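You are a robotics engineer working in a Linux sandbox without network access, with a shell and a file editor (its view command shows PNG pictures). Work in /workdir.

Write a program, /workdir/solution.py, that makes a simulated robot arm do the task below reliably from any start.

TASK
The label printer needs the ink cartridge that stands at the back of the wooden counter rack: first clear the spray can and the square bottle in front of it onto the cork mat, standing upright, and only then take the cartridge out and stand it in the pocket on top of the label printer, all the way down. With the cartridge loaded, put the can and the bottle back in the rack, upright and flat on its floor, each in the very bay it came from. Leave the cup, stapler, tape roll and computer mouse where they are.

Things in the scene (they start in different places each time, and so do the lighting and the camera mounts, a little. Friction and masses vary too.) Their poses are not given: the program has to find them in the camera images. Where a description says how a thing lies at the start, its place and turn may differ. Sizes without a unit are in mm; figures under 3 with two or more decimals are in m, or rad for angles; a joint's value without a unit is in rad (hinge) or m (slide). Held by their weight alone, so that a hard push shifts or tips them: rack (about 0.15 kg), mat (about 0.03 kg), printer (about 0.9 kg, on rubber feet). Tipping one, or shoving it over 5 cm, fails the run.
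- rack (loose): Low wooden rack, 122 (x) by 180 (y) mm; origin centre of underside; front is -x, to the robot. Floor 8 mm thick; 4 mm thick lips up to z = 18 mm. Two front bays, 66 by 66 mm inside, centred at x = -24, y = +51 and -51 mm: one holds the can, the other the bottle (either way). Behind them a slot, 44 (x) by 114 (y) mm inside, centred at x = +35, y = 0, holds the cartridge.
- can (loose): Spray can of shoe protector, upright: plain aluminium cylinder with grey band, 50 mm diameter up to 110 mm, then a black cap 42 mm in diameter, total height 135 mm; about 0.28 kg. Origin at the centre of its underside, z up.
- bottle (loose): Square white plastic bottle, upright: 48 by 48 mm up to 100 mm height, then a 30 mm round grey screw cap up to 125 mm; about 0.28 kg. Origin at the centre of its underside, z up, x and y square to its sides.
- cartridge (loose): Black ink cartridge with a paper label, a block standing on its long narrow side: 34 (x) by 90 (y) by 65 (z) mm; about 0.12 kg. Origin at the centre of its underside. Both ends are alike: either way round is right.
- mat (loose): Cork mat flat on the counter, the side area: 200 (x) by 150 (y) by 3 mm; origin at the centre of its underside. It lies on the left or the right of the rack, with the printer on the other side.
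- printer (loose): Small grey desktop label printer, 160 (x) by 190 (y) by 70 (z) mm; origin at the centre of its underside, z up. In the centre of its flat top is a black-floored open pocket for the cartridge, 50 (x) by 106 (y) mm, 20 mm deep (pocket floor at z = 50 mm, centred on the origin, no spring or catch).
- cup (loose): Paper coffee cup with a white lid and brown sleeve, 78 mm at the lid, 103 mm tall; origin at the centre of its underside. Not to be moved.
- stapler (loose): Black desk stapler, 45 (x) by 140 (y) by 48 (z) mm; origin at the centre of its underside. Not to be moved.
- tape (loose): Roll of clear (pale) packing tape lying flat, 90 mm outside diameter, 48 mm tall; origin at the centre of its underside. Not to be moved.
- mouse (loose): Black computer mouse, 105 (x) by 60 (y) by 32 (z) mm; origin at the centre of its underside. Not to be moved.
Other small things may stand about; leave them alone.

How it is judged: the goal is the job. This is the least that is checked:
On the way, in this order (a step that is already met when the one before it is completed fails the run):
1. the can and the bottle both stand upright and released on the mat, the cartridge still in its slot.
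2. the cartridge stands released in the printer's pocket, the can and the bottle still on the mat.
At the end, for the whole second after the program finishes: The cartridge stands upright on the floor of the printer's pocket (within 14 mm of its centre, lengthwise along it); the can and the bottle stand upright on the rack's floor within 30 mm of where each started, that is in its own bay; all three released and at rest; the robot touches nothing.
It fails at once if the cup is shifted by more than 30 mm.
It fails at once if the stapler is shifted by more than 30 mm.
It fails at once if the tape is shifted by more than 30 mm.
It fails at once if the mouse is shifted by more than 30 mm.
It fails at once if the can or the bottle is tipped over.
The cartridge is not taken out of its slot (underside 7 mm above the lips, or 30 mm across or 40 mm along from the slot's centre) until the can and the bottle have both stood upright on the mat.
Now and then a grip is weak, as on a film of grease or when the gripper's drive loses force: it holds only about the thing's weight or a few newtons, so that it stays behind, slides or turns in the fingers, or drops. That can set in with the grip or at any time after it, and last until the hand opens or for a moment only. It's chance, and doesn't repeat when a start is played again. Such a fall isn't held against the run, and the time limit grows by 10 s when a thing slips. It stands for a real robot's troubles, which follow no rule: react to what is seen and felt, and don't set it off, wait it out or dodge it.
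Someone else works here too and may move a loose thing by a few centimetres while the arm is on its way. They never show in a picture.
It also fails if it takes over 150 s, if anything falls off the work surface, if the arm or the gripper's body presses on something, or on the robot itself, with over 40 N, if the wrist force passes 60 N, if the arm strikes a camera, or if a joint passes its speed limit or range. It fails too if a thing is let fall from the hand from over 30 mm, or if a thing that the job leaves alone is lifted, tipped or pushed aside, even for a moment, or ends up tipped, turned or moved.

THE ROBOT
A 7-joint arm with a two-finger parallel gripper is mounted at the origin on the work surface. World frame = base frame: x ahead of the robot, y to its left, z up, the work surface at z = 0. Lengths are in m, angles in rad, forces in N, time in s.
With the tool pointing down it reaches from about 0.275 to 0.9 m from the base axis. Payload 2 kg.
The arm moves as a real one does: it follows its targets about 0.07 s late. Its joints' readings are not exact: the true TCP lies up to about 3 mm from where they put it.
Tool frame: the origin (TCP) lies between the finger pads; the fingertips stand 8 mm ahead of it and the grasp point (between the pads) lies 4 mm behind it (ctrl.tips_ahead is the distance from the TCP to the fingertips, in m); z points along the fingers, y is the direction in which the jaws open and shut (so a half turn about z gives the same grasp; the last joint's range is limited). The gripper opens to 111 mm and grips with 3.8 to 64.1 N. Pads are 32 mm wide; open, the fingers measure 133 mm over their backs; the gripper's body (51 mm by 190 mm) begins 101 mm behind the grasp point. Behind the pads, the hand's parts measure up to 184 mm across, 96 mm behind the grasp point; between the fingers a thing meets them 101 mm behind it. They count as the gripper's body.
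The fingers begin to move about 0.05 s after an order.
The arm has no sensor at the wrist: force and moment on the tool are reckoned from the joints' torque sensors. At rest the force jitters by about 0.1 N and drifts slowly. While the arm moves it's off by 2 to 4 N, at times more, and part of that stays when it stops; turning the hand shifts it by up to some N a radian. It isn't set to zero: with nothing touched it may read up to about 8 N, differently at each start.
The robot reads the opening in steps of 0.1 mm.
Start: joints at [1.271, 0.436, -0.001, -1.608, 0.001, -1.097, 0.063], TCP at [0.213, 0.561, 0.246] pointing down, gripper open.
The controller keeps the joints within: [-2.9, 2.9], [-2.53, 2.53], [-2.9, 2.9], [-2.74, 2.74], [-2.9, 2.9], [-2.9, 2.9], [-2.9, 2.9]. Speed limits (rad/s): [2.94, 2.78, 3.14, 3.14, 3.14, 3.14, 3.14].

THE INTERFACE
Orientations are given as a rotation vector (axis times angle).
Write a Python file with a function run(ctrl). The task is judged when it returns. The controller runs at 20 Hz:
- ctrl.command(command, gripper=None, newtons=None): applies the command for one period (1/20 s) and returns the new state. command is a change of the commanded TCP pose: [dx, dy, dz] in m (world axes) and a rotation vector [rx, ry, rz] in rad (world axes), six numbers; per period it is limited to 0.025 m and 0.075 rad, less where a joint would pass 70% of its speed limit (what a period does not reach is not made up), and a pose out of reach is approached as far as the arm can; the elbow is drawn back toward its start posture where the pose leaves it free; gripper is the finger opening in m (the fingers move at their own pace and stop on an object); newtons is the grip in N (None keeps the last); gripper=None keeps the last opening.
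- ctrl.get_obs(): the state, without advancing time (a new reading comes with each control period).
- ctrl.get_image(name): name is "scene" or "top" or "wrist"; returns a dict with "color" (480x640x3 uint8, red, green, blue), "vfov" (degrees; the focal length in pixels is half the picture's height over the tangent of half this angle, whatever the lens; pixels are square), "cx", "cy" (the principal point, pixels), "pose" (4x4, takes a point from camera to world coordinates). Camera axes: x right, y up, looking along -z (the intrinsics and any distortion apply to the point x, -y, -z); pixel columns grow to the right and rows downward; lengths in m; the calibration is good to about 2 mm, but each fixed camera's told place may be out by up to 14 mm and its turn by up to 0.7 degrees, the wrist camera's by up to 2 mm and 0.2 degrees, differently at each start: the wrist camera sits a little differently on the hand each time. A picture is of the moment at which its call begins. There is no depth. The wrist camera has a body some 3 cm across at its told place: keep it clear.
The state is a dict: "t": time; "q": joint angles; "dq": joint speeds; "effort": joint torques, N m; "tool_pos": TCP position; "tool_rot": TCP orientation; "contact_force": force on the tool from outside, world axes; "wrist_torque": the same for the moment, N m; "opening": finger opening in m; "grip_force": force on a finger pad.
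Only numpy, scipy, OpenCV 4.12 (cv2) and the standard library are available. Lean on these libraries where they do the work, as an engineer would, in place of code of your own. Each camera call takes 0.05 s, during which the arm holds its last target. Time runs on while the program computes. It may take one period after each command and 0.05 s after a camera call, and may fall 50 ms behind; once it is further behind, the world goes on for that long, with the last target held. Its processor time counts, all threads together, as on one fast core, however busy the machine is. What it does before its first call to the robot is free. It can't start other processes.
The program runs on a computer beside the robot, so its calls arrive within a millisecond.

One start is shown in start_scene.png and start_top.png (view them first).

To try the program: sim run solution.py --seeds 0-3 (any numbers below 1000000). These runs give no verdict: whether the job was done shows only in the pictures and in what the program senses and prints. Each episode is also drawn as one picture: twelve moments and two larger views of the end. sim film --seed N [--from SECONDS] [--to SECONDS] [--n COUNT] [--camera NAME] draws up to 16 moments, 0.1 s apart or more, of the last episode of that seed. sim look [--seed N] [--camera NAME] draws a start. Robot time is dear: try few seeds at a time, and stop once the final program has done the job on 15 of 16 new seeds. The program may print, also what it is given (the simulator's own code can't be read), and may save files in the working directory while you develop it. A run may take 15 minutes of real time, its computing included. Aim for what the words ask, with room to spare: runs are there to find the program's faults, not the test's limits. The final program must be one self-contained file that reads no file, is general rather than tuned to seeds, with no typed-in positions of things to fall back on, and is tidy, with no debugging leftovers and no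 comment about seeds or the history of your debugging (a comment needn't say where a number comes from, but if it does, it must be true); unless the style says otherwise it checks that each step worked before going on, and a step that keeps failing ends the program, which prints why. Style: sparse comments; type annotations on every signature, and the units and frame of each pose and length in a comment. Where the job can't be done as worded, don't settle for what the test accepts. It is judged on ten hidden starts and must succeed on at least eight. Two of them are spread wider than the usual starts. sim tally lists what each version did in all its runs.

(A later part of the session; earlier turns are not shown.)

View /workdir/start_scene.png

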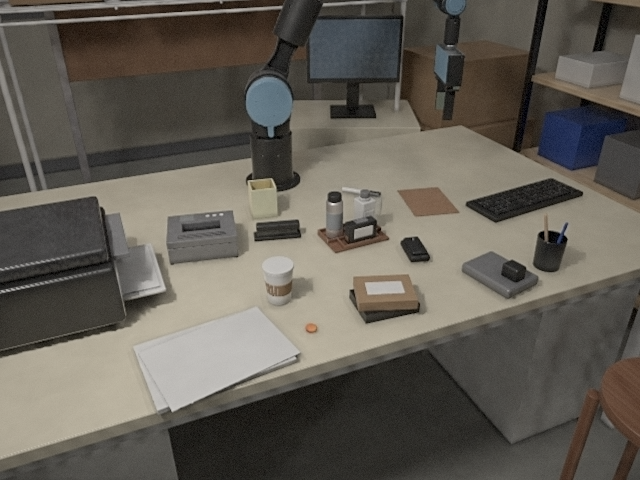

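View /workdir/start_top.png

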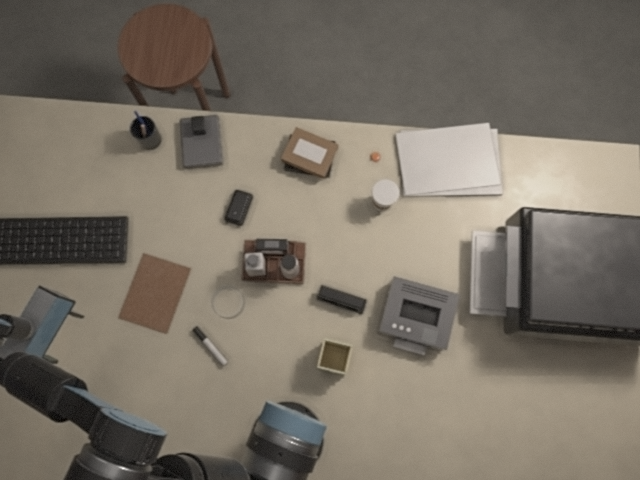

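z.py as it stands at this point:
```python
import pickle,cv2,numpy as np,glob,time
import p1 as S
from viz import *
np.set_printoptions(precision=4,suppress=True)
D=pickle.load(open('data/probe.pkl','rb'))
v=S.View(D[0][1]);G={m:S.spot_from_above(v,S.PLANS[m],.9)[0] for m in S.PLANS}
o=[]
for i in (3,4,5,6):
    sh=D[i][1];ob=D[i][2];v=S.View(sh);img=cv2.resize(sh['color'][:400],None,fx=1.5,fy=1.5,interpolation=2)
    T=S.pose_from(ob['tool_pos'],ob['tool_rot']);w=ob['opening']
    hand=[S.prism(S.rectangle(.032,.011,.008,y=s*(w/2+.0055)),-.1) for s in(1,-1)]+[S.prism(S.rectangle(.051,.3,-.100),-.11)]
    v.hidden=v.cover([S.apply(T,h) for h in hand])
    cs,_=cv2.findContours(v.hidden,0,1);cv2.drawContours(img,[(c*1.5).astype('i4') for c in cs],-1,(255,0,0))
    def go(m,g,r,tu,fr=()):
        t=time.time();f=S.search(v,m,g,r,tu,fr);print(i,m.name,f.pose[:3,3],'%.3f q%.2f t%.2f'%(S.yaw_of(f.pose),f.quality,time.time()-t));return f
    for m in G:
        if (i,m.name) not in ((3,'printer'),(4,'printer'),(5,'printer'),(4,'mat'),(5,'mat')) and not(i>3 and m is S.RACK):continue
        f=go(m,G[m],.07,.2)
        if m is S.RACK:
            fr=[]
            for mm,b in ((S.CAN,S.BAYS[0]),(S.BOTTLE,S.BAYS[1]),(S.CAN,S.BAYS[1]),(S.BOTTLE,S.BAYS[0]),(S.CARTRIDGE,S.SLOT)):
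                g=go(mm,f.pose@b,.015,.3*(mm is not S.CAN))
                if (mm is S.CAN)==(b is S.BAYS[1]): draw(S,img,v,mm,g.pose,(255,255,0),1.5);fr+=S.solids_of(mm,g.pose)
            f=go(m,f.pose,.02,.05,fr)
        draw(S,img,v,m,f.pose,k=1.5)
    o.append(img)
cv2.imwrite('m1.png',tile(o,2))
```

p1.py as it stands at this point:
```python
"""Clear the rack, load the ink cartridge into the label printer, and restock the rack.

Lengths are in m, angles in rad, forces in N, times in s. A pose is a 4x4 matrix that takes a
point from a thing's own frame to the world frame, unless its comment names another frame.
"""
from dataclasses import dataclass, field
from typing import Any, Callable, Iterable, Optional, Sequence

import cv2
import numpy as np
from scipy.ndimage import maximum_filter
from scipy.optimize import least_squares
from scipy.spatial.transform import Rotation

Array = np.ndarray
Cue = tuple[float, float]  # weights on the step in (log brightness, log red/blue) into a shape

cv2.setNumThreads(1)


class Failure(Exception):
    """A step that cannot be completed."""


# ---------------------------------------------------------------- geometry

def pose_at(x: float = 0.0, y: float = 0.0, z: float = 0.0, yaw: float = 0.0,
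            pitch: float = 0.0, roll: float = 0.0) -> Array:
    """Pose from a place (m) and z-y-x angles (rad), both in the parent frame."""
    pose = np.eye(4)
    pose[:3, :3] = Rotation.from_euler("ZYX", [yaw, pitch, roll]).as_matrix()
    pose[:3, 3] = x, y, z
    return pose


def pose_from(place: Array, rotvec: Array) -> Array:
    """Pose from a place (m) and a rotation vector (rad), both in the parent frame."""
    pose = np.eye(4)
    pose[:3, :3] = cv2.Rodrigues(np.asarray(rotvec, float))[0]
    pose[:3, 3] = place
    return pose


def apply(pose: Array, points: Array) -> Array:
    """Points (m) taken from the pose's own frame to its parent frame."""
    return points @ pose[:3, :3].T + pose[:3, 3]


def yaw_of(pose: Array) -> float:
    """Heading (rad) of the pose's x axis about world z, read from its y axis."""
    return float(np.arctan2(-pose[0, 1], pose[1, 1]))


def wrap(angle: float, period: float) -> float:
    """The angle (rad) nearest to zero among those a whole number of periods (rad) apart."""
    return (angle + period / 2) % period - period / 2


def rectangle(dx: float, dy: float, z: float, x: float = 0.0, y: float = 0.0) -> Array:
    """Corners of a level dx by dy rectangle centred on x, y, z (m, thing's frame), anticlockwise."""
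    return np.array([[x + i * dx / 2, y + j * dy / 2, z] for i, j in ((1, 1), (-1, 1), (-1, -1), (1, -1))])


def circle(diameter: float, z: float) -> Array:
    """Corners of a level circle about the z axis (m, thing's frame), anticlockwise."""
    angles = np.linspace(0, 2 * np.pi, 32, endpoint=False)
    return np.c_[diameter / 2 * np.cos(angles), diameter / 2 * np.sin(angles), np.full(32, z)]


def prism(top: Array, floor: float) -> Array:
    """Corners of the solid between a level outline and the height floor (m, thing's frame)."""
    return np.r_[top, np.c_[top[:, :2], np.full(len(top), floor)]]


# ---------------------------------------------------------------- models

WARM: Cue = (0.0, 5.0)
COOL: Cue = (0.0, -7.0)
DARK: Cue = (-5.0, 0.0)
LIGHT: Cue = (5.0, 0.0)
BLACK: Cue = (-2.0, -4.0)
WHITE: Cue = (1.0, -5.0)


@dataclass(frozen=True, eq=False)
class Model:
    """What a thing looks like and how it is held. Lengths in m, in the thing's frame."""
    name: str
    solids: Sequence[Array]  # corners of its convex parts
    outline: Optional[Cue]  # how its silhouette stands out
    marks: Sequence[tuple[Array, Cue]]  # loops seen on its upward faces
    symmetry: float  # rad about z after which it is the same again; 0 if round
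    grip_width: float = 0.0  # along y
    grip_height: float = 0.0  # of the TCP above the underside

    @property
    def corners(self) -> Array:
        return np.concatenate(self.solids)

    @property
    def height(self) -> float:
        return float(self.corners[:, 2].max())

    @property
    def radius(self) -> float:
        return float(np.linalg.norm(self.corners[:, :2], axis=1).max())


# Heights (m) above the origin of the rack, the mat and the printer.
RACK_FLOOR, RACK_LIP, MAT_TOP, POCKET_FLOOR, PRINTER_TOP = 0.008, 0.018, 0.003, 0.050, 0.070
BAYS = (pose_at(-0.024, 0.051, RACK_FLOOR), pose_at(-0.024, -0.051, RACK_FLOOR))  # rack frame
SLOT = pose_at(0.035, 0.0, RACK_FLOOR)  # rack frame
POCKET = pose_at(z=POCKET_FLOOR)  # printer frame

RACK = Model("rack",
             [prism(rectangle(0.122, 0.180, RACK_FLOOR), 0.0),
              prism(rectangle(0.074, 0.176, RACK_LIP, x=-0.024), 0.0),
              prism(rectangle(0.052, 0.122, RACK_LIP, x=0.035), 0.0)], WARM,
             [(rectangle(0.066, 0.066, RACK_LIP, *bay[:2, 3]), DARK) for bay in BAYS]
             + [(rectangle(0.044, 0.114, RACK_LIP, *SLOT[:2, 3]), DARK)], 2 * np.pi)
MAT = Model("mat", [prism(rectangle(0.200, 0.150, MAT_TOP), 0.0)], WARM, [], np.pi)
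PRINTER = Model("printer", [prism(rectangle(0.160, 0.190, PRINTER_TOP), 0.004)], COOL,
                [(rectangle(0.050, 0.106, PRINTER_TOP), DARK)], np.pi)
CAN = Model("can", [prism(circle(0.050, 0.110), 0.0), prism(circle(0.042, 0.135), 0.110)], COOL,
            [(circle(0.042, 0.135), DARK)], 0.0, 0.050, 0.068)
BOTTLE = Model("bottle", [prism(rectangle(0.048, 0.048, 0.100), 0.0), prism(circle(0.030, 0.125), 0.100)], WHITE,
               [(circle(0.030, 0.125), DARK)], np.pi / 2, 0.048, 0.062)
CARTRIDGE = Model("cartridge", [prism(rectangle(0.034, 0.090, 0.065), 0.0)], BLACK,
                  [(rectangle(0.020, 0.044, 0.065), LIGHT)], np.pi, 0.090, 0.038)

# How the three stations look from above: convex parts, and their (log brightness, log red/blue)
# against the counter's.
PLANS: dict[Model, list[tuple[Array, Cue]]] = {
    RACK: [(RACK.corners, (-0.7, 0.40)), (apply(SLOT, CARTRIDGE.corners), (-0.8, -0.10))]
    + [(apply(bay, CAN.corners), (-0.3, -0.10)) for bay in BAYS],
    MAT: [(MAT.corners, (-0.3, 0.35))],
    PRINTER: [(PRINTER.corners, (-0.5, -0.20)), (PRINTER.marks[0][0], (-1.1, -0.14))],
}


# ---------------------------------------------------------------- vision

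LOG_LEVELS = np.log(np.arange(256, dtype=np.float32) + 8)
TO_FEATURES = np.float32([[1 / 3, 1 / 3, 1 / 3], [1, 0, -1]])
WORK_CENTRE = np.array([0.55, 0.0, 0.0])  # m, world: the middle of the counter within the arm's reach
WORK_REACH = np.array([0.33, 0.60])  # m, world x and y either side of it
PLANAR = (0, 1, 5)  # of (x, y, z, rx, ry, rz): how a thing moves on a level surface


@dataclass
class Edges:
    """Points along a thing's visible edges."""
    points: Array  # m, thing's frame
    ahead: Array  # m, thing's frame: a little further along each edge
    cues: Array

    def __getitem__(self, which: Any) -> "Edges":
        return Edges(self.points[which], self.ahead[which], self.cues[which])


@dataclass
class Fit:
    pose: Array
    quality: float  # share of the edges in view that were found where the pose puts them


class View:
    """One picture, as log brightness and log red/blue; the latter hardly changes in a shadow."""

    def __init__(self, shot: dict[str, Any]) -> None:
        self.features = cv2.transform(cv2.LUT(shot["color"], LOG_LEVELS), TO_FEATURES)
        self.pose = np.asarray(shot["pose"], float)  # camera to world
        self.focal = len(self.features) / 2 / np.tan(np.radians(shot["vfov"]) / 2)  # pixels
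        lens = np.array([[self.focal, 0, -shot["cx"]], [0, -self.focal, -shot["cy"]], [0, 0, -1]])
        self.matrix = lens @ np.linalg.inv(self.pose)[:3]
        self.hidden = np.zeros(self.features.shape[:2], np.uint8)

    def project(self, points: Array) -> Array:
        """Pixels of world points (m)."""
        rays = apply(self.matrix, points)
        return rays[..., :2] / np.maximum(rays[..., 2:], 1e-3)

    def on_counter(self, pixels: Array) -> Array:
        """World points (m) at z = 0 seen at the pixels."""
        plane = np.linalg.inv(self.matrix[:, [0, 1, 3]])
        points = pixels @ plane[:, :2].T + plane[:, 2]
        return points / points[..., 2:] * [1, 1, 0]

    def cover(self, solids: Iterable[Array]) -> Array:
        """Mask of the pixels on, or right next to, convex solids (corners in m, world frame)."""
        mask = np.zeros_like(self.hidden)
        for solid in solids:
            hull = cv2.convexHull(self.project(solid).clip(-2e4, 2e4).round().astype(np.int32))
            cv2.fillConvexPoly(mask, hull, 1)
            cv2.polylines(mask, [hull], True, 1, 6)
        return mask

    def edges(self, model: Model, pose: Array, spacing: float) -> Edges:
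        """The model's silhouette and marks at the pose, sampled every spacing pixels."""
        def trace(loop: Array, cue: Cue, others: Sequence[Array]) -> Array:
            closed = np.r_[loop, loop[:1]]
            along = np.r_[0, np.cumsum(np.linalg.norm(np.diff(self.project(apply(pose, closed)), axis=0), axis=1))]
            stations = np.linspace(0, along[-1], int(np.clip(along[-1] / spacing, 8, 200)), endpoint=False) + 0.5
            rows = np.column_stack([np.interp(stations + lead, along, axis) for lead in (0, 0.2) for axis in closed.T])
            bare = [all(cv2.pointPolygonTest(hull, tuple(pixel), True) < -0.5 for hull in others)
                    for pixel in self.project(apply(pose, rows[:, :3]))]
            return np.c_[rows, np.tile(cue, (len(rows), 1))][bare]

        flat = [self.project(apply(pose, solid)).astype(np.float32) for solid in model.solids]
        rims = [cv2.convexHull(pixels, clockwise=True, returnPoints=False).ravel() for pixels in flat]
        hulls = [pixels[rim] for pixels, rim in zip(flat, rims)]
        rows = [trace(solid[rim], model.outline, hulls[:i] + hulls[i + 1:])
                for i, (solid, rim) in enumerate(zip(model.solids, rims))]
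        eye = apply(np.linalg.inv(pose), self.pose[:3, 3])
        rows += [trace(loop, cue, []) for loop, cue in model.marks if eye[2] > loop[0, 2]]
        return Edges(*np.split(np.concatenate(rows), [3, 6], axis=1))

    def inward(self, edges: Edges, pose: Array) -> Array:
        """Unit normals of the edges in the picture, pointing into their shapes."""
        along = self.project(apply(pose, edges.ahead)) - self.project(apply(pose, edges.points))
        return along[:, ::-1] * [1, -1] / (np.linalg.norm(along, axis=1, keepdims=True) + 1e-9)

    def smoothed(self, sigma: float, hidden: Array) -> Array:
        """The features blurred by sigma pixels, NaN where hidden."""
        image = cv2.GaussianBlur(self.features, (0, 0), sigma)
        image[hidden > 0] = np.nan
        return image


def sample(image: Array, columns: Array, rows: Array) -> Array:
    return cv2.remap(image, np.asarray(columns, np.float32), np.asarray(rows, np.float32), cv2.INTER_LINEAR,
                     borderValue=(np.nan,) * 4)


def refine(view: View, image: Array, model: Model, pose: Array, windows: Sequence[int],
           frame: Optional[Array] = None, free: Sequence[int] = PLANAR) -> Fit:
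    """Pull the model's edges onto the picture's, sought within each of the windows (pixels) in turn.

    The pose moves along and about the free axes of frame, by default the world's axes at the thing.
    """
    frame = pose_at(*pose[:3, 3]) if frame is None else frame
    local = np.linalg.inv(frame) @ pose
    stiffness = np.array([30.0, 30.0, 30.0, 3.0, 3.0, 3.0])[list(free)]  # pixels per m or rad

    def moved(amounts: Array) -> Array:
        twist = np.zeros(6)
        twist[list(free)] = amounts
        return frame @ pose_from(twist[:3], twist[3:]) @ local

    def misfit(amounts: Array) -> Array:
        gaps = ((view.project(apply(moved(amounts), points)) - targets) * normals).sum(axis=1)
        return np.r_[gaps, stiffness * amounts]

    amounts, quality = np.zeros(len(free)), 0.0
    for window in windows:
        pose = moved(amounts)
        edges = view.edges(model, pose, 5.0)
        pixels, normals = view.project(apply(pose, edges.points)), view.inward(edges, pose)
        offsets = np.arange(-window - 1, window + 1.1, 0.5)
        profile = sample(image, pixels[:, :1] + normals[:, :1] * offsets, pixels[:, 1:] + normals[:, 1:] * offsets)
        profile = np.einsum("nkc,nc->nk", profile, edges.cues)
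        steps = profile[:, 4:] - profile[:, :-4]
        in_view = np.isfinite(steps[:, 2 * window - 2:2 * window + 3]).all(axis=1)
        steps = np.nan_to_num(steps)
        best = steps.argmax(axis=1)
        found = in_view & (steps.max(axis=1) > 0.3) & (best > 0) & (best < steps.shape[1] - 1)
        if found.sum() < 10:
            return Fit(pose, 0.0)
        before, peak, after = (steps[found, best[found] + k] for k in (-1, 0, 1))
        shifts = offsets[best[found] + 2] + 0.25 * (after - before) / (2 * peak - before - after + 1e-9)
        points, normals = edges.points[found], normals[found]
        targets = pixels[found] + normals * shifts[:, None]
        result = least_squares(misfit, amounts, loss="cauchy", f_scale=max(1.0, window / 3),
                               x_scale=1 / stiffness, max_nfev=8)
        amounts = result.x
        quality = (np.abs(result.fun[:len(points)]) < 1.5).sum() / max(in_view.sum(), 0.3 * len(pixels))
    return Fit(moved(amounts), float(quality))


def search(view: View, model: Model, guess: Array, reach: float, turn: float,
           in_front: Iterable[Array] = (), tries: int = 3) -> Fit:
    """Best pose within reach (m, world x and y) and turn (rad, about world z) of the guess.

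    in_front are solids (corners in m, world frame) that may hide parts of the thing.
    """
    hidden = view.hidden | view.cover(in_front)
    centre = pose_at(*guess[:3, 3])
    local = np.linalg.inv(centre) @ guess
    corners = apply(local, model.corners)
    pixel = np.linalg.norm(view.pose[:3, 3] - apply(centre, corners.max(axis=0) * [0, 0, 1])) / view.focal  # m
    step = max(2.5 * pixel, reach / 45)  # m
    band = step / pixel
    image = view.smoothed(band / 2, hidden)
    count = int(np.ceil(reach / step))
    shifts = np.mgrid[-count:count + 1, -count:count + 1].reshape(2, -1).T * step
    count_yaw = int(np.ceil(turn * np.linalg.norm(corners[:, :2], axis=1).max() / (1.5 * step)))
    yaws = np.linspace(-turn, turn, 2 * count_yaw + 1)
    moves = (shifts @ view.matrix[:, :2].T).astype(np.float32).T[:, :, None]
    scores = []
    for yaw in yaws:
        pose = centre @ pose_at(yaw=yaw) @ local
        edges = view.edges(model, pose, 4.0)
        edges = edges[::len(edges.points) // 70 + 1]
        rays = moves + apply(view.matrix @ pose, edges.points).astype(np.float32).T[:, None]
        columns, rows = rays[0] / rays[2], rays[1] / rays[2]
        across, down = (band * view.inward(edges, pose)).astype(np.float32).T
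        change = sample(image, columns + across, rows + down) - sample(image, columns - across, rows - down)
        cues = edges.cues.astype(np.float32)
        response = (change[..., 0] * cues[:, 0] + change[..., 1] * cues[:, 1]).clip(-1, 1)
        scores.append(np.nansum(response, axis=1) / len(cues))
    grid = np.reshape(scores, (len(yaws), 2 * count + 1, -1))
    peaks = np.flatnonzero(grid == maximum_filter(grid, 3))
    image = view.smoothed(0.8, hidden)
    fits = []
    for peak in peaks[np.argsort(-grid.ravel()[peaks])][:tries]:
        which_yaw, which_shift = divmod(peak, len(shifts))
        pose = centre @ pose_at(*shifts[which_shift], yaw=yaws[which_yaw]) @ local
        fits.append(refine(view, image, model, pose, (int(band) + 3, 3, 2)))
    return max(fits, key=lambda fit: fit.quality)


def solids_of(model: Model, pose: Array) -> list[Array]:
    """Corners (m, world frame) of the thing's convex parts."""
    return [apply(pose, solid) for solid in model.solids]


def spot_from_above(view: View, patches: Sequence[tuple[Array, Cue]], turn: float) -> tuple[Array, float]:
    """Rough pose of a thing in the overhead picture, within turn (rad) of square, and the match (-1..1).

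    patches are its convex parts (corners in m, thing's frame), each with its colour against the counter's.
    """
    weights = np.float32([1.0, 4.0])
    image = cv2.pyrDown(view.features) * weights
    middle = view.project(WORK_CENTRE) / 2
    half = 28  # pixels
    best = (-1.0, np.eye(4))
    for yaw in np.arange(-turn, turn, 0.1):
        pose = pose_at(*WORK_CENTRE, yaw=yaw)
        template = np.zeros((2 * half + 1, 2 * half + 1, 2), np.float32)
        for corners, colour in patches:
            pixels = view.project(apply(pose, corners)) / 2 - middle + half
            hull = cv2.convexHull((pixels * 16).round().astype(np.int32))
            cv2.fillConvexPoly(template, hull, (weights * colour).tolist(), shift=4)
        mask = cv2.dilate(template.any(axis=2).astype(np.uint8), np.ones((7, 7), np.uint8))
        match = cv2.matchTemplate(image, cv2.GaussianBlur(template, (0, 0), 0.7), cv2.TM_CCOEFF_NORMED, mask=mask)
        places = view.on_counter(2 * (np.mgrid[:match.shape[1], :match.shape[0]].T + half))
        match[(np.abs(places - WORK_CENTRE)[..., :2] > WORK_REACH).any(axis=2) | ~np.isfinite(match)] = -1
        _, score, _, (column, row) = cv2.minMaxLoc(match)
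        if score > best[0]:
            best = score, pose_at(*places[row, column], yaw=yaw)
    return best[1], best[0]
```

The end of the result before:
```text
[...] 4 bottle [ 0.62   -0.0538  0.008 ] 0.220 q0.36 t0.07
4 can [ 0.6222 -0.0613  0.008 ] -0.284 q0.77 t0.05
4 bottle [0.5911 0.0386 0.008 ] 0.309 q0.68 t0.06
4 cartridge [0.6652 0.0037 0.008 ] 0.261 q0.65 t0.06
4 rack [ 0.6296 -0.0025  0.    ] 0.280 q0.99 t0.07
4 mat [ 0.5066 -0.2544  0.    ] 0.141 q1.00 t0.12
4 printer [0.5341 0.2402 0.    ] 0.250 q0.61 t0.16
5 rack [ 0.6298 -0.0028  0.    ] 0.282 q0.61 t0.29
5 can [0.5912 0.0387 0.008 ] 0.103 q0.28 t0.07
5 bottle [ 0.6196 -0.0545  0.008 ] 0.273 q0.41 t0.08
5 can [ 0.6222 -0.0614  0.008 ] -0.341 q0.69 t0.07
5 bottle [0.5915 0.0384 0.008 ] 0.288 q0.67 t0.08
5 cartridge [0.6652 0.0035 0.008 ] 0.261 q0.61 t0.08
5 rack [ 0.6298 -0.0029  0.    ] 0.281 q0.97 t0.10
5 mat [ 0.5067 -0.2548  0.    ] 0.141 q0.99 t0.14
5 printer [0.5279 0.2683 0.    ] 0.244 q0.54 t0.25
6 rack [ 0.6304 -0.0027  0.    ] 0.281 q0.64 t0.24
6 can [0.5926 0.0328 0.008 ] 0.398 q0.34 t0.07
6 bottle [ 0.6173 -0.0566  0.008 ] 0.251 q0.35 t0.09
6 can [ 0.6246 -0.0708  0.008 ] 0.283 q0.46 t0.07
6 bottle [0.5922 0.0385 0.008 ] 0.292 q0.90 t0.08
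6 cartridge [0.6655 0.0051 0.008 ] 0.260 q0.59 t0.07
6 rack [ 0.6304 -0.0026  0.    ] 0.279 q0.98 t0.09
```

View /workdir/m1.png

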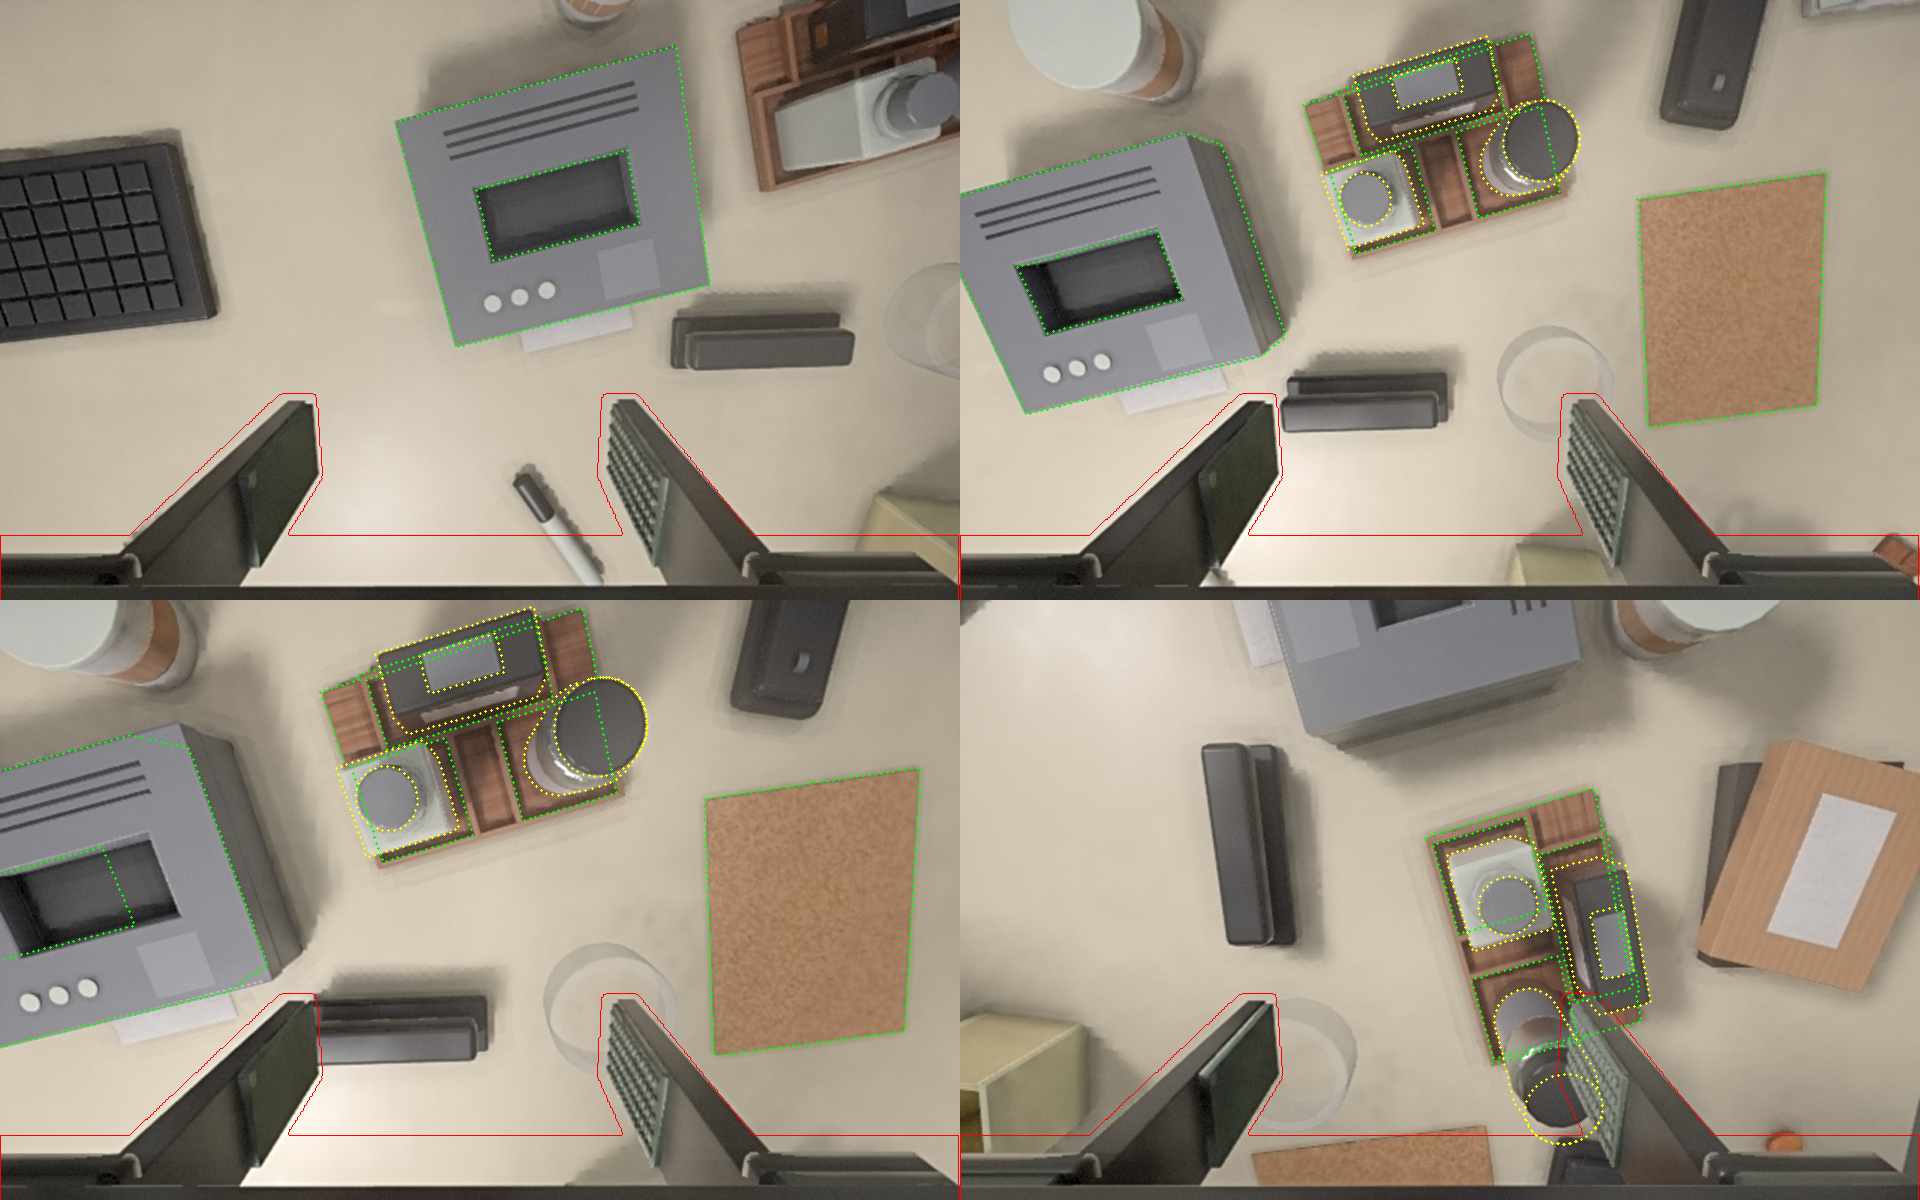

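```bash
cd /workdir; sed -i 's/tuple(pixel), True) < -0.5/tuple(pixel), True) < 0.4/' p1.py
cat > p2.py <<'E'


# ---------------------------------------------------------------- arm

PERIOD = 0.05
TOOL_DOWN = pose_at(roll=np.pi)


def tool_at(place: Array, yaw: float) -> Array:
    return pose_at(*place, yaw=yaw) @ TOOL_DOWN


class Arm:
    def __init__(self, ctrl: Any) -> None:
        self.ctrl = ctrl
        self.state = ctrl.get_obs()
        self.target = self.tool
        self.mount = np.linalg.inv(self.tool) @ ctrl.get_image("wrist")["pose"]

    @property
    def tool(self) -> Array:
        return pose_from(self.state["tool_pos"], self.state["tool_rot"])

    def step(self, pose=None, **grip):
        change = np.zeros(6)
        if pose is not None:
            shift = pose[:3, 3] - self.target[:3, 3]
            turn = Rotation.from_matrix(pose[:3, :3] @ self.target[:3, :3].T).as_rotvec()
            change = np.r_[shift, turn] / max(1, np.linalg.norm(shift) / 0.0245, np.linalg.norm(turn) / 0.07)
            self.target = pose_from(self.target[:3, 3] + change[:3], change[3:]) @ pose_from(np.zeros(3), Rotation.from_matrix(self.target[:3, :3]).as_rotvec())
        self.state = self.ctrl.command(change, **grip)

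    def move(self, goal, speed=0.4, accel=1.0, watch=None):
        start = self.target
        shift = goal[:3, 3] - start[:3, 3]
        turn = Rotation.from_matrix(goal[:3, :3] @ start[:3, :3].T).as_rotvec()
        length = max(np.linalg.norm(shift), 0.3 * np.linalg.norm(turn))
        duration = max(length / speed * np.pi / 2, np.pi * np.sqrt(length / accel / 2), 0.3)
        clock = 0
        while clock < duration:
            clock = min(duration, clock + PERIOD * (2 if watch else 1))
            s = (1 - np.cos(np.pi * clock / duration)) / 2
            pose = pose_from(np.zeros(3), turn * s) @ start
            pose[:3, 3] = start[:3, 3] + shift * s
            self.step(pose)
            if watch: watch()

    def wait(self, t, **grip):
        for _ in range(round(t / PERIOD)): self.step(**grip)

    def look(self):
        view = View(self.ctrl.get_image("wrist"))
        tool = view.pose @ np.linalg.inv(self.mount)
        w = self.state["opening"]
        hand = [prism(rectangle(0.032, 0.011, 0.008, y=s * (w / 2 + 0.0055)), -0.1) for s in (1, -1)] + [prism(rectangle(0.042, 0.3, -0.105, x=0), -0.1), prism(rectangle(0.3,0.6,-0.105,x=-0.13),-0.1)]
        view.hidden = view.cover(apply(tool, h) for h in hand)
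        return view, tool


def run(ctrl):
    np.set_printoptions(precision=4, suppress=True, linewidth=200)
    arm = Arm(ctrl)
    top = View(ctrl.get_image("top"))
    W = {m: spot_from_above(top, PLANS[m], .6)[0] for m in PLANS}
    def find(view, m, reach=.06, turn=.2, front=()):
        f = search(view, m, W[m], reach, turn * bool(m.symmetry), front)
        print('%.1f' % arm.state['t'], m.name, f.pose[:3, 3], '%.3f q%.2f' % (yaw_of(f.pose), f.quality), 'moved', (f.pose - W[m])[:2, 3])
        W[m] = f.pose
    for m in (MAT, RACK):
        arm.move(tool_at(apply(W[m], np.array([-.05, 0, .24])), yaw_of(W[m]))); arm.wait(.3, gripper=.08)
        v, _ = arm.look(); find(v, m)
    a = [[search(v, m, W[RACK] @ b, .012, .3 * bool(m.symmetry)) for b in BAYS] for m in (CAN, BOTTLE)]
    k = int(a[0][1].quality + a[1][0].quality > a[0][0].quality + a[1][1].quality)
    W[CAN], W[BOTTLE], W[CARTRIDGE] = a[0][k].pose, a[1][1 - k].pose, W[RACK] @ SLOT
    home = {CAN: BAYS[k], BOTTLE: BAYS[1 - k]}
    side = np.sign(W[MAT][1, 3] - W[RACK][1, 3])
    order = sorted(home, key=lambda m: -side * home[m][1, 3])
    def transfer(m, station, seat):
        opening = min(.111, m.grip_width + .03)
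        arm.step(gripper=opening)
        for i in range(2):
            yaw = yaw_of(W[m]) if m.symmetry else yaw_of(W[RACK if W[m][2, 3] > .005 else MAT])
            arm.move(tool_at(np.r_[W[m][:2, 3], .18], yaw)); arm.wait(.3)
            v, _ = arm.look(); find(v, m)
        arm.move(tool_at(W[m][:3, 3] + [0, 0, m.grip_height], yaw), .2); arm.wait(.2)
        arm.look()
        for i in range(16):
            arm.step(gripper=0.0, newtons=35); print('   close', arm.state['opening'], arm.state['grip_force'], arm.state['contact_force'])
        grip = np.linalg.inv(arm.target) @ pose_at(*W[m][:3, 3], yaw=yaw)
        def watch():
            nonlocal grip
            v, tool = arm.look()
            f = refine(v, v.smoothed(.8, v.hidden), m, tool @ grip, (6, 3), tool, (0, 2, 4))
            g = np.linalg.inv(tool) @ f.pose
            print('   %.2f z%.3f' % (arm.state['t'], tool[2, 3]), g[:3, 3], '%.3f q%.2f' % (g[0, 2], f.quality), '%.4f %.1f' % (arm.state['opening'], arm.state['grip_force']), arm.state['contact_force'])
        watch()
        H = .085 + m.grip_height
        arm.move(tool_at(np.r_[W[m][:2, 3], H], yaw), .15, watch=watch)
        for i in range(2):
            goal = W[station] @ seat
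            arm.move(tool_at(np.r_[goal[:2, 3], H], yaw_of(goal)), .22, watch=watch); arm.wait(.3)
            v, tool = arm.look()
            find(v, station, front=solids_of(m, tool @ grip) + [s for o in (CAN, BOTTLE, CARTRIDGE) if o is not m for s in solids_of(o, W[o])])
        goal = W[station] @ seat
        arm.move(tool_at(goal[:3, 3] + [0, 0, m.grip_height + .008], yaw_of(goal)), .1, watch=watch); arm.wait(.2)
        f0 = arm.state['contact_force']
        for i in range(14):
            arm.step(pose_at(z=-.001) @ arm.target)
            d = arm.state['contact_force'] - f0
            print('   down %.4f %.4f' % (arm.target[2, 3] - goal[2, 3] - m.grip_height, arm.tool[2, 3] - goal[2, 3] - m.grip_height), d)
            if d[2] > 6: break
        arm.wait(.5, gripper=opening)
        W[m] = goal
        arm.move(tool_at(np.r_[goal[:2, 3], .18], yaw_of(goal)), .25); arm.wait(.2)
        v, _ = arm.look(); find(v, m, .02)
    spots = [pose_at(x, -side * .015, MAT_TOP) for x in (-.05, .05)]
    for m, s in zip(order, spots): transfer(m, MAT, s)
    transfer(CARTRIDGE, PRINTER, POCKET)
    for m in order[::-1]: transfer(m, RACK, home[m])
E
cat > mkdev.sh <<'E'
# dev.py = solution + recorder
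cat $1 > dev.py
cat >> dev.py <<'F'


_run = run
def run(ctrl):
    import pickle, time
    rec, states = [], []
    class P:
        tips_ahead = ctrl.tips_ahead
        MotionError = ctrl.MotionError
        def get_obs(s): return ctrl.get_obs()
        def command(s, *a, **k):
            o = ctrl.command(*a, **k); states.append(o); return o
        def get_image(s, n):
            im = ctrl.get_image(n); rec.append((n, im, states[-1] if states else None)); return im
    name = 'data/run_%d.pkl' % (time.time_ns() // 10**6)
    print('REC', name)
    try: _run(P())
    finally: pickle.dump((rec, states), open(name, 'wb'))
F
E
cat p1.py p2.py > base.py; sh mkdev.sh base.py; time sim run dev.py --seeds 1 > log1.txt; wc log1.txt; head -c 14000 log1.txt; df -h . | tail -1
```

```text
  385  3871 31521 log1.txt
seed 1: stopped at 65.36 s: the program stopped with an error, or used up its computing time (65.36 s, 2.51 s of it while the program computed)
  peaks (forces smoothed over 0.04 s; joint_speed as a share of its limit): {'wrist_N': 29.36, 'joint_speed': 0.31}
  printed:
    REC data/run_1799222238523.pkl
    4.4 mat [ 0.5045 -0.2549  0.    ] 0.140 q1.00 moved [ 0.0174 -0.0224]
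    6.0 rack [ 0.6299 -0.0036  0.    ] 0.280 q0.68 moved [ 0.0117 -0.0211]
    7.4 can [ 0.6224 -0.0634  0.008 ] -0.082 q0.59 moved [-0.0004 -0.0016]
    8.0 can [ 0.6224 -0.0636  0.008 ] -0.296 q0.59 moved [ 0.     -0.0001]
       close 0.08003199999999999 0.0 [-4.5282 -4.0629 -0.7504]
       close 0.073688 0.0 [-4.5883 -3.8738 -0.7027]
       close 0.062098 0.0 [-4.5777 -4.1025 -0.7087]
       close 0.049166 33.74449084909009 [-6.6148 -0.782   1.0703]
       close 0.049166 35.000173250482476 [-5.7717 -3.6472  3.9227]
       close 0.049166 35.000036426711176 [-5.7376 -3.4221  3.983 ]
       close 0.049166 34.999704312457425 [-5.3663 -3.3823  4.1303]
       close 0.049166 34.99996075700665 [-5.2886 -3.4254  4.506 ]
       close 0.049166 34.99997896435502 [-5.2407 -3.4441  4.7281]
       close 0.049166 34.99953876924906 [-5.1595 -3.3647  4.629 ]
       close 0.049166 34.99939163113936 [-5.0893 -3.4539  4.6919]
       close 0.049166 34.998880568941786 [-5.0217 -3.48    4.4139]
       close 0.049166 34.99929645706402 [-5.2086 -3.3921  4.6979]
       close 0.049166 34.99940981620625 [-5.0858 -3.4611  4.6105]
       close 0.049166 34.99934571961262 [-5.2463 -3.3788  4.5707]
       close 0.049166 34.99961594711294 [-5.3344 -3.4687  4.5542]
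       9.99 z0.077 [ 0.0005 -0.      0.079 ] -0.055 q0.46 0.0492 35.0 [-5.3344 -3.4687  4.5542]
       10.09 z0.077 [-0.     -0.      0.0807] -0.058 q0.46 0.0492 35.0 [-4.6612 -3.8904 -1.6256]
       10.19 z0.078 [-0.0045 -0.      0.0781] -0.018 q0.41 0.0492 35.0 [-2.5887 -3.983  -5.3226]
       10.29 z0.086 [-0.0043 -0.      0.0797] -0.024 q0.39 0.0492 35.0 [-3.4368 -4.2731 -6.8523]
       10.39 z0.100 [-0.0016 -0.      0.0683] -0.001 q0.49 0.0492 35.0 [-3.0894 -4.3121 -6.111 ]
       10.49 z0.117 [-0.0015 -0.      0.0699] -0.007 q0.54 0.0492 35.0 [-2.3788 -3.1655 -4.7828]
       10.59 z0.132 [-0.0019 -0.      0.0744] -0.022 q0.48 0.0492 35.0 [-2.844  -3.7512 -5.625 ]
       10.69 z0.144 [-0.0024  0.      0.071 ] -0.007 q0.45 0.0492 35.0 [-3.4914 -4.0966 -5.1248]
       10.79 z0.152 [-0.0019  0.      0.0743] -0.022 q0.51 0.0492 35.0 [-3.2651 -4.3451 -3.6988]
       10.89 z0.154 [-0.0027 -0.      0.064 ] 0.023 q0.43 0.0492 35.0 [-2.8377 -3.9133 -4.1383]
       10.99 z0.154 [-0.0026 -0.      0.0634] 0.025 q0.39 0.0492 35.0 [-2.1824 -3.4976 -4.6733]
       11.09 z0.153 [-0.0024 -0.      0.0633] 0.023 q0.38 0.0492 35.0 [-2.0986 -2.6963 -4.0895]
       11.19 z0.152 [-0.0015 -0.      0.0744] -0.025 q0.58 0.0492 35.0 [-1.9924 -2.5863 -3.9265]
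       11.29 z0.152 [-0.0046  0.      0.0855] -0.043 q0.45 0.0492 35.0 [-2.6234 -3.7358 -4.4989]
       11.39 z0.153 [-0.0057 -0.      0.0878] -0.044 q0.40 0.0492 35.0 [-1.7962 -2.6669 -3.5469]
       11.49 z0.154 [-0.0057 -0.      0.0863] -0.039 q0.42 0.0492 35.0 [-2.0161 -3.247  -3.6078]
       11.59 z0.154 [ 0.0183 -0.      0.0884] -0.219 q0.26 0.0492 35.0 [-2.7255 -2.3098 -3.7204]
       11.69 z0.154 [ 0.0166 -0.      0.0896] -0.211 q0.30 0.0492 35.0 [-3.3479 -3.1174 -4.457 ]
       11.79 z0.154 [-0.0079  0.      0.0865] -0.024 q0.41 0.0492 35.0 [-3.6901 -2.6747 -4.2437]
       11.89 z0.154 [-0.0091 -0.      0.0813] 0.003 q0.46 0.0492 35.0 [-2.7689 -2.8359 -4.0801]
       11.99 z0.154 [-0.0047 -0.      0.0886] -0.053 q0.42 0.0492 35.0 [-3.2534 -3.1244 -4.1714]
       12.09 z0.154 [-0.006  -0.      0.0874] -0.040 q0.47 0.0492 35.0 [-3.5573 -3.3157 -3.1856]
       12.19 z0.154 [-0.0057 -0.      0.0871] -0.041 q0.47 0.0492 35.0 [-3.7066 -2.5556 -4.2169]
       12.29 z0.154 [-0.0049 -0.      0.0853] -0.040 q0.55 0.0492 35.0 [-4.369  -3.0321 -2.9759]
       12.39 z0.154 [-0.0034 -0.      0.0758] -0.017 q0.64 0.0492 35.0 [-4.4406 -3.8684 -4.1244]
       12.49 z0.153 [-0.0027 -0.      0.0732] -0.012 q0.56 0.0492 35.0 [-4.8131 -3.1779 -3.1804]
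       12.59 z0.153 [-0.003  -0.      0.0756] -0.018 q0.54 0.0492 35.0 [-4.8542 -2.7419 -3.0896]
       12.69 z0.153 [-0.0029  0.      0.0713] -0.003 q0.49 0.0492 35.0 [-5.4159 -2.8015 -2.8951]
    13.0 mat [ 0.5041 -0.2556  0.    ] 0.140 q1.00 moved [-0.0004 -0.0007]
       13.22 z0.153 [-0.0029 -0.      0.0728] -0.009 q0.51 0.0492 35.0 [-5.2569 -2.9416 -3.19  ]
       13.32 z0.153 [-0.0042 -0.      0.0588] 0.050 q0.48 0.0492 35.0 [-4.9739 -2.8052 -3.1593]
       13.43 z0.153 [-0.0032 -0.      0.0685] 0.009 q0.50 0.0492 35.0 [-4.9282 -2.9572 -3.0625]
    13.8 mat [ 0.504  -0.2556  0.    ] 0.139 q1.00 moved [-0.  0.]
       13.93 z0.153 [-0.0035 -0.      0.072 ] -0.002 q0.54 0.0492 35.0 [-4.9671 -2.5392 -3.0116]
       14.03 z0.153 [-0.0039 -0.      0.063 ] 0.034 q0.48 0.0492 35.0 [-5.1901 -2.4942 -2.0826]
       14.13 z0.149 [-0.003  -0.      0.0731] -0.009 q0.63 0.0492 35.0 [-5.2584 -2.6864 -1.8601]
       14.23 z0.142 [-0.0041 -0.      0.0558] 0.062 q0.56 0.0492 35.0 [-4.7278 -2.6453 -2.0282]
       14.33 z0.133 [-0.0042 -0.      0.0615] 0.041 q0.45 0.0492 35.0 [-5.726  -3.4207 -2.4001]
       14.43 z0.123 [-0.0026 -0.      0.077 ] -0.027 q0.50 0.0492 35.0 [-5.9231 -3.1232 -3.6152]
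       14.53 z0.113 [-0.0039 -0.      0.057 ] 0.054 q0.46 0.0492 35.0 [-5.562  -2.9852 -3.5511]
       14.63 z0.103 [-0.0034  0.      0.0765] -0.019 q0.60 0.0492 35.0 [-5.0399 -2.632  -3.5502]
       14.73 z0.094 [-0.0029  0.      0.0733] -0.011 q0.58 0.0492 35.0 [-4.7317 -3.2392 -3.088 ]
       14.83 z0.087 [-0.0028 -0.      0.0762] -0.022 q0.56 0.0492 35.0 [-4.6137 -2.9515 -3.7754]
       14.93 z0.082 [-0.0029 -0.      0.0761] -0.021 q0.56 0.0492 35.0 [-5.5211 -2.6749 -3.9413]
       15.03 z0.079 [-0.0031 -0.      0.0755] -0.017 q0.57 0.0492 35.0 [-4.9315 -3.5763 -4.1754]
       down 0.0070 0.0079 [-0.044   0.0153  0.1413]
       down 0.0060 0.0077 [ 0.2153 -0.1015  0.2629]
       down 0.0050 0.0074 [ 0.285  -0.0323  0.5671]
       down 0.0040 0.0066 [ 0.2461 -0.222   0.4719]
       down 0.0030 0.0056 [ 0.2516 -0.0624  0.0652]
       down 0.0020 0.0043 [ 0.0116 -0.434  -0.2318]
       down 0.0010 0.0030 [-0.0675 -0.5332 -0.4444]
       down 0.0000 0.0018 [-0.0994 -0.061  -0.3678]
       down -0.0010 0.0006 [-1.5844  2.1409 19.2469]
    17.2 can [ 0.4519 -0.2478  0.003 ] -0.083 q0.63 moved [-0.0005 -0.0001]
    18.9 bottle [0.5923 0.0365 0.008 ] 0.300 q0.54 moved [ 0.0006 -0.0009]
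    19.5 bottle [0.5919 0.0366 0.008 ] 0.293 q0.54 moved [-0.0004  0.0001]
       close 0.077958 0.0 [-3.8147 -5.1961 -0.7195]
       close 0.071736 0.0 [-3.8398 -5.2009 -0.9513]
       close 0.060024 0.0 [-3.8306 -5.0587 -0.9466]
       close 0.047945999999999996 34.37890291213989 [-3.6422 -6.4413 -1.3435]
       close 0.047945999999999996 34.902289509773254 [-3.9925 -5.11   -3.2106]
       close 0.047945999999999996 34.90245223045349 [-3.731  -5.1648 -3.3249]
       close 0.047945999999999996 34.90221977233887 [-3.7594 -5.2865 -3.4384]
       close 0.047945999999999996 34.902334213256836 [-3.5369 -5.1861 -3.353 ]
       close 0.047945999999999996 34.902366399765015 [-3.474  -5.247  -3.3047]
       close 0.047945999999999996 34.906708002090454 [-4.4982 -4.8958  0.6556]
       close 0.047945999999999996 34.90687429904938 [-4.6535 -4.9114  0.6389]
       close 0.047945999999999996 34.9089252948761 [-5.1179 -4.8913  2.1721]
       close 0.047945999999999996 34.907163977622986 [-5.4205 -4.7796  3.3463]
       close 0.047945999999999996 34.90876615047455 [-5.5313 -4.7229  4.0321]
       close 0.047945999999999996 34.90930795669556 [-5.5654 -4.6925  4.982 ]
       close 0.047945999999999996 34.90907371044159 [-5.5405 -4.6491  5.0746]
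       21.59 z0.071 [-0.0031  0.      0.0713] -0.017 q0.68 0.0479 34.9 [-5.5405 -4.6491  5.0746]
       21.69 z0.071 [-0.003   0.      0.0713] -0.018 q0.68 0.0479 34.9 [-4.1785 -4.8253  0.7651]
       21.79 z0.072 [-0.0029  0.      0.0713] -0.020 q0.66 0.0479 34.9 [-2.396  -4.5901 -5.3803]
       21.89 z0.080 [-0.0029 -0.      0.0714] -0.019 q0.72 0.0479 34.9 [-3.8089 -4.4641 -5.5619]
       21.99 z0.094 [-0.0026  0.      0.0715] -0.022 q0.64 0.0479 34.9 [-3.5991 -4.3716 -6.6528]
       22.09 z0.111 [-0.003   0.      0.0715] -0.018 q0.72 0.0479 34.9 [-2.6046 -3.6633 -4.8547]
       22.19 z0.126 [-0.0032  0.      0.0712] -0.016 q0.66 0.0479 34.9 [-3.4657 -3.8111 -4.7605]
       22.29 z0.138 [-0.0023 -0.      0.0716] -0.024 q0.68 0.0479 34.9 [-3.2395 -4.2384 -3.4825]
       22.39 z0.146 [-0.004  0.     0.071] -0.008 q0.63 0.0479 34.9 [-3.4357 -3.7012 -2.7478]
       22.49 z0.148 [-0.0039 -0.      0.0711] -0.009 q0.69 0.0479 34.9 [-3.7595 -3.9833 -3.2087]
       22.59 z0.148 [-0.0039  0.      0.0713] -0.010 q0.71 0.0479 34.9 [-3.7596 -3.6794 -3.2466]
       22.69 z0.148 [-0.004   0.      0.0711] -0.009 q0.67 0.0479 34.9 [-3.2744 -2.5379 -3.2311]
       22.79 z0.147 [-0.0039 -0.      0.0709] -0.009 q0.56 0.0479 34.9 [-3.172  -2.2726 -2.7588]
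       22.89 z0.146 [-0.0033 -0.      0.0709] -0.013 q0.74 0.0479 34.9 [-2.9947 -1.4361 -2.9229]
       22.99 z0.146 [-0.003   0.      0.0714] -0.018 q0.55 0.0479 34.9 [-4.0814 -1.8503 -2.9454]
       23.09 z0.147 [-0.0031  0.      0.0717] -0.019 q0.68 0.0479 34.9 [-4.2562 -0.5091 -2.7872]
       23.19 z0.147 [-0.003  0.     0.071] -0.016 q0.62 0.0479 34.9 [-3.5004 -1.2535 -3.2967]
       23.29 z0.147 [-0.0029  0.      0.0713] -0.018 q0.58 0.0479 34.9 [-3.4956 -2.0085 -2.8347]
       23.39 z0.147 [-0.0008  0.      0.0711] -0.033 q0.48 0.0479 34.9 [-3.9095 -2.2175 -3.7441]
       23.49 z0.148 [0.003  0.     0.0713] -0.063 q0.41 0.0479 34.9 [-4.0605 -1.7547 -3.189 ]
       23.59 z0.148 [ 0.0317 -0.      0.0682] -0.281 q0.16 0.0479 34.9 [-4.3496 -1.4101 -3.7444]
       23.69 z0.148 [0.0344 0.     0.0672] -0.300 q0.22 0.0479 34.9 [-3.1649 -2.3362 -4.1796]
       23.79 z0.148 [-0.0027 -0.      0.0712] -0.018 q0.45 0.0479 34.9 [-3.9223 -2.5792 -3.7928]
       23.89 z0.148 [-0.0028  0.      0.071 ] -0.016 q0.53 0.0479 34.9 [-4.0965 -2.5407 -4.1172]
       23.99 z0.148 [-0.0027 -0.      0.0708] -0.016 q0.55 0.0479 34.9 [-4.4998 -1.4462 -4.1073]
       24.09 z0.147 [-0.0028  0.      0.071 ] -0.015 q0.64 0.0479 34.9 [-5.1516 -3.5021 -4.7581]
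       24.19 z0.147 [-0.003  -0.      0.0715] -0.017 q0.72 0.0479 34.9 [-4.8155 -2.6114 -2.9926]
       24.29 z0.147 [-0.0031  0.      0.0718] -0.016 q0.79 0.0479 34.9 [-4.9577 -2.8707 -3.1236]
       24.39 z0.147 [-0.0032  0.      0.072 ] -0.018 q0.81 0.0479 34.9 [-5.2309 -2.6846 -3.9424]
       24.49 z0.147 [-0.0032  0.      0.0719] -0.017 q0.81 0.0479 34.9 [-5.0771 -3.0431 -3.94  ]
    24.8 mat [ 0.5037 -0.2564  0.    ] 0.137 q1.00 moved [-0.0003 -0.0008]
       25.00 z0.147 [-0.0031  0.      0.0718] -0.017 q0.81 0.0479 34.9 [-4.79   -2.9277 -3.7035]
       25.10 z0.147 [-0.0031  0.      0.072 ] -0.018 q0.83 0.0479 34.9 [-4.6509 -2.8342 -3.7866]
       25.20 z0.147 [-0.003   0.      0.0717] -0.017 q0.81 0.0479 34.9 [-4.6805 -2.8076 -3.3804]
    25.6 mat [ 0.5039 -0.2564  0.    ] 0.137 q1.00 moved [0.0002 0.    ]
       25.73 z0.147 [-0.0031  0.      0.0719] -0.018 q0.83 0.0479 34.9 [-4.5684 -2.517  -3.2769]
       25.82 z0.147 [-0.003   0.      0.0718] -0.018 q0.81 0.0479 34.9 [-4.9609 -2.4171 -2.3889]
       25.93 z0.143 [-0.0031  0.      0.0719] -0.017 q0.81 0.0479 34.9 [-4.987  -2.4172 -2.2148]
       26.02 z0.136 [-0.0032  0.      0.0718] -0.017 q0.81 0.0479 34.9 [-4.46   -3.9155 -2.3717]
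       26.12 z0.127 [-0.0031 -0.      0.0719] -0.018 q0.79 0.0479 34.9 [-5.6342 -3.975  -2.9485]
       26.23 z0.117 [-0.0032  0.      0.0722] -0.019 q0.79 0.0479 34.9 [-5.0031 -2.6986 -3.0507]
       26.32 z0.107 [-0.0031  0.      0.0721] -0.018 q0.83 0.0479 34.9 [-4.2435 -3.3581 -2.7837]
       26.43 z0.097 [-0.0031  0.      0.0722] -0.018 q0.79 0.0479 34.9 [-4.9751 -4.0614 -2.8936]
       26.52 z0.088 [-0.0031  0.      0.0722] -0.019 q0.77 0.0479 34.9 [-4.736  -4.1037 -3.5468]
       26.62 z0.081 [-0.0031  0.      0.0721] -0.018 q0.83 0.0479 34.9 [-4.7694 -3.8039 -3.3389]
       26.73 z0.076 [-0.003 -0.     0.072] -0.019 q0.81 0.0479 34.9 [-4.6112 -4.018  -3.4062]
       26.82 z0.073 [-0.0031  0.      0.072 ] -0.018 q0.79 0.0479 34.9 [-4.5746 -4.29   -3.1839]
       down 0.0070 0.0078 [-0.1704 -0.1684 -0.0162]
       down 0.0060 0.0077 [-0.1419 -0.2414  0.0414]
       down 0.0050 0.0074 [-0.0793 -0.2497 -0.1373]
       down 0.0040 0.0067 [ 0.0431  0.0383 -0.3829]
       down 0.0030 0.0057 [-0.1258 -0.0439 -0.285 ]
       down 0.0020 0.0044 [-0.2606  0.3055 -0.6325]
       down 0.0010 0.0031 [-0.0874  0.55   -0.4982]
       down 0.0000 0.0018 [-0.2847 -0.0201 -0.7191]
       down -0.0010 0.0008 [-4.587   2.8467 23.4056]
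    29.0 bottle [ 0.5521 -0.2349  0.003 ] 0.139 q0.72 moved [ 0.0007 -0.0002]
    30.6 cartridge [0.6651 0.0022 0.008 ] 0.249 q0.45 moved [ 0.0015 -0.0039]
    31.3 cartridge [0.6667 0.001  0.008 ] 0.272 q0.53 moved [ 0.0017 -0.0012]
       close 0.11102 0.0 [-4.9719 -3.8129 -0.3057]
       close 0.10467599999999999 0.0 [-5.1527 -3.718  -0.4602]
       close 0.093086 0.0 [-5.1083 -3.7408 -0.4498]
       close 0.089914 34.95970845222473 [-4.7672 -3.9615 -0.8236]
       close 0.089914 34.960708022117615 [-4.8154 -3.7814 -1.0291]
       close 0.089914 34.95890021324158 [-5.0139 -3.8052 -1.518 ]
       close 0.089914 34.958696365356445 [-5.1392 -3.9574 -1.8138]
       close 0.089914 34.959014654159546 [-5.1451 -3.9545 -1.8035]
       close 0.089914 34.95924532413483 [-5.1773 -3.9763 -1.9178]
       close 0.089914 34.95938301086426 [-5.1291 -3.9056 -1.7527]
       close 0.089914 34.95943486690521 [-5.2694 -3.9371 -1.6769]
       close 0.089914 34.959930181503296 [-5.1766 -3.9742 -1.6953]
       close 0.089914 34.959250688552856 [-5.188  -3.9397 -1.7128]
       close 0.089914 34.956788420677185 [-5.1182 -4.07   -1.7551]
       close 0.089914 34.95968699455261 [-5.1698 -3.918  -1.9567]
       close 0.089914 34.95934/dev/vda        252G  2.3G   79G   3% /

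real	2m17.485s
user	0m0.035s
sys	0m0.004s
```

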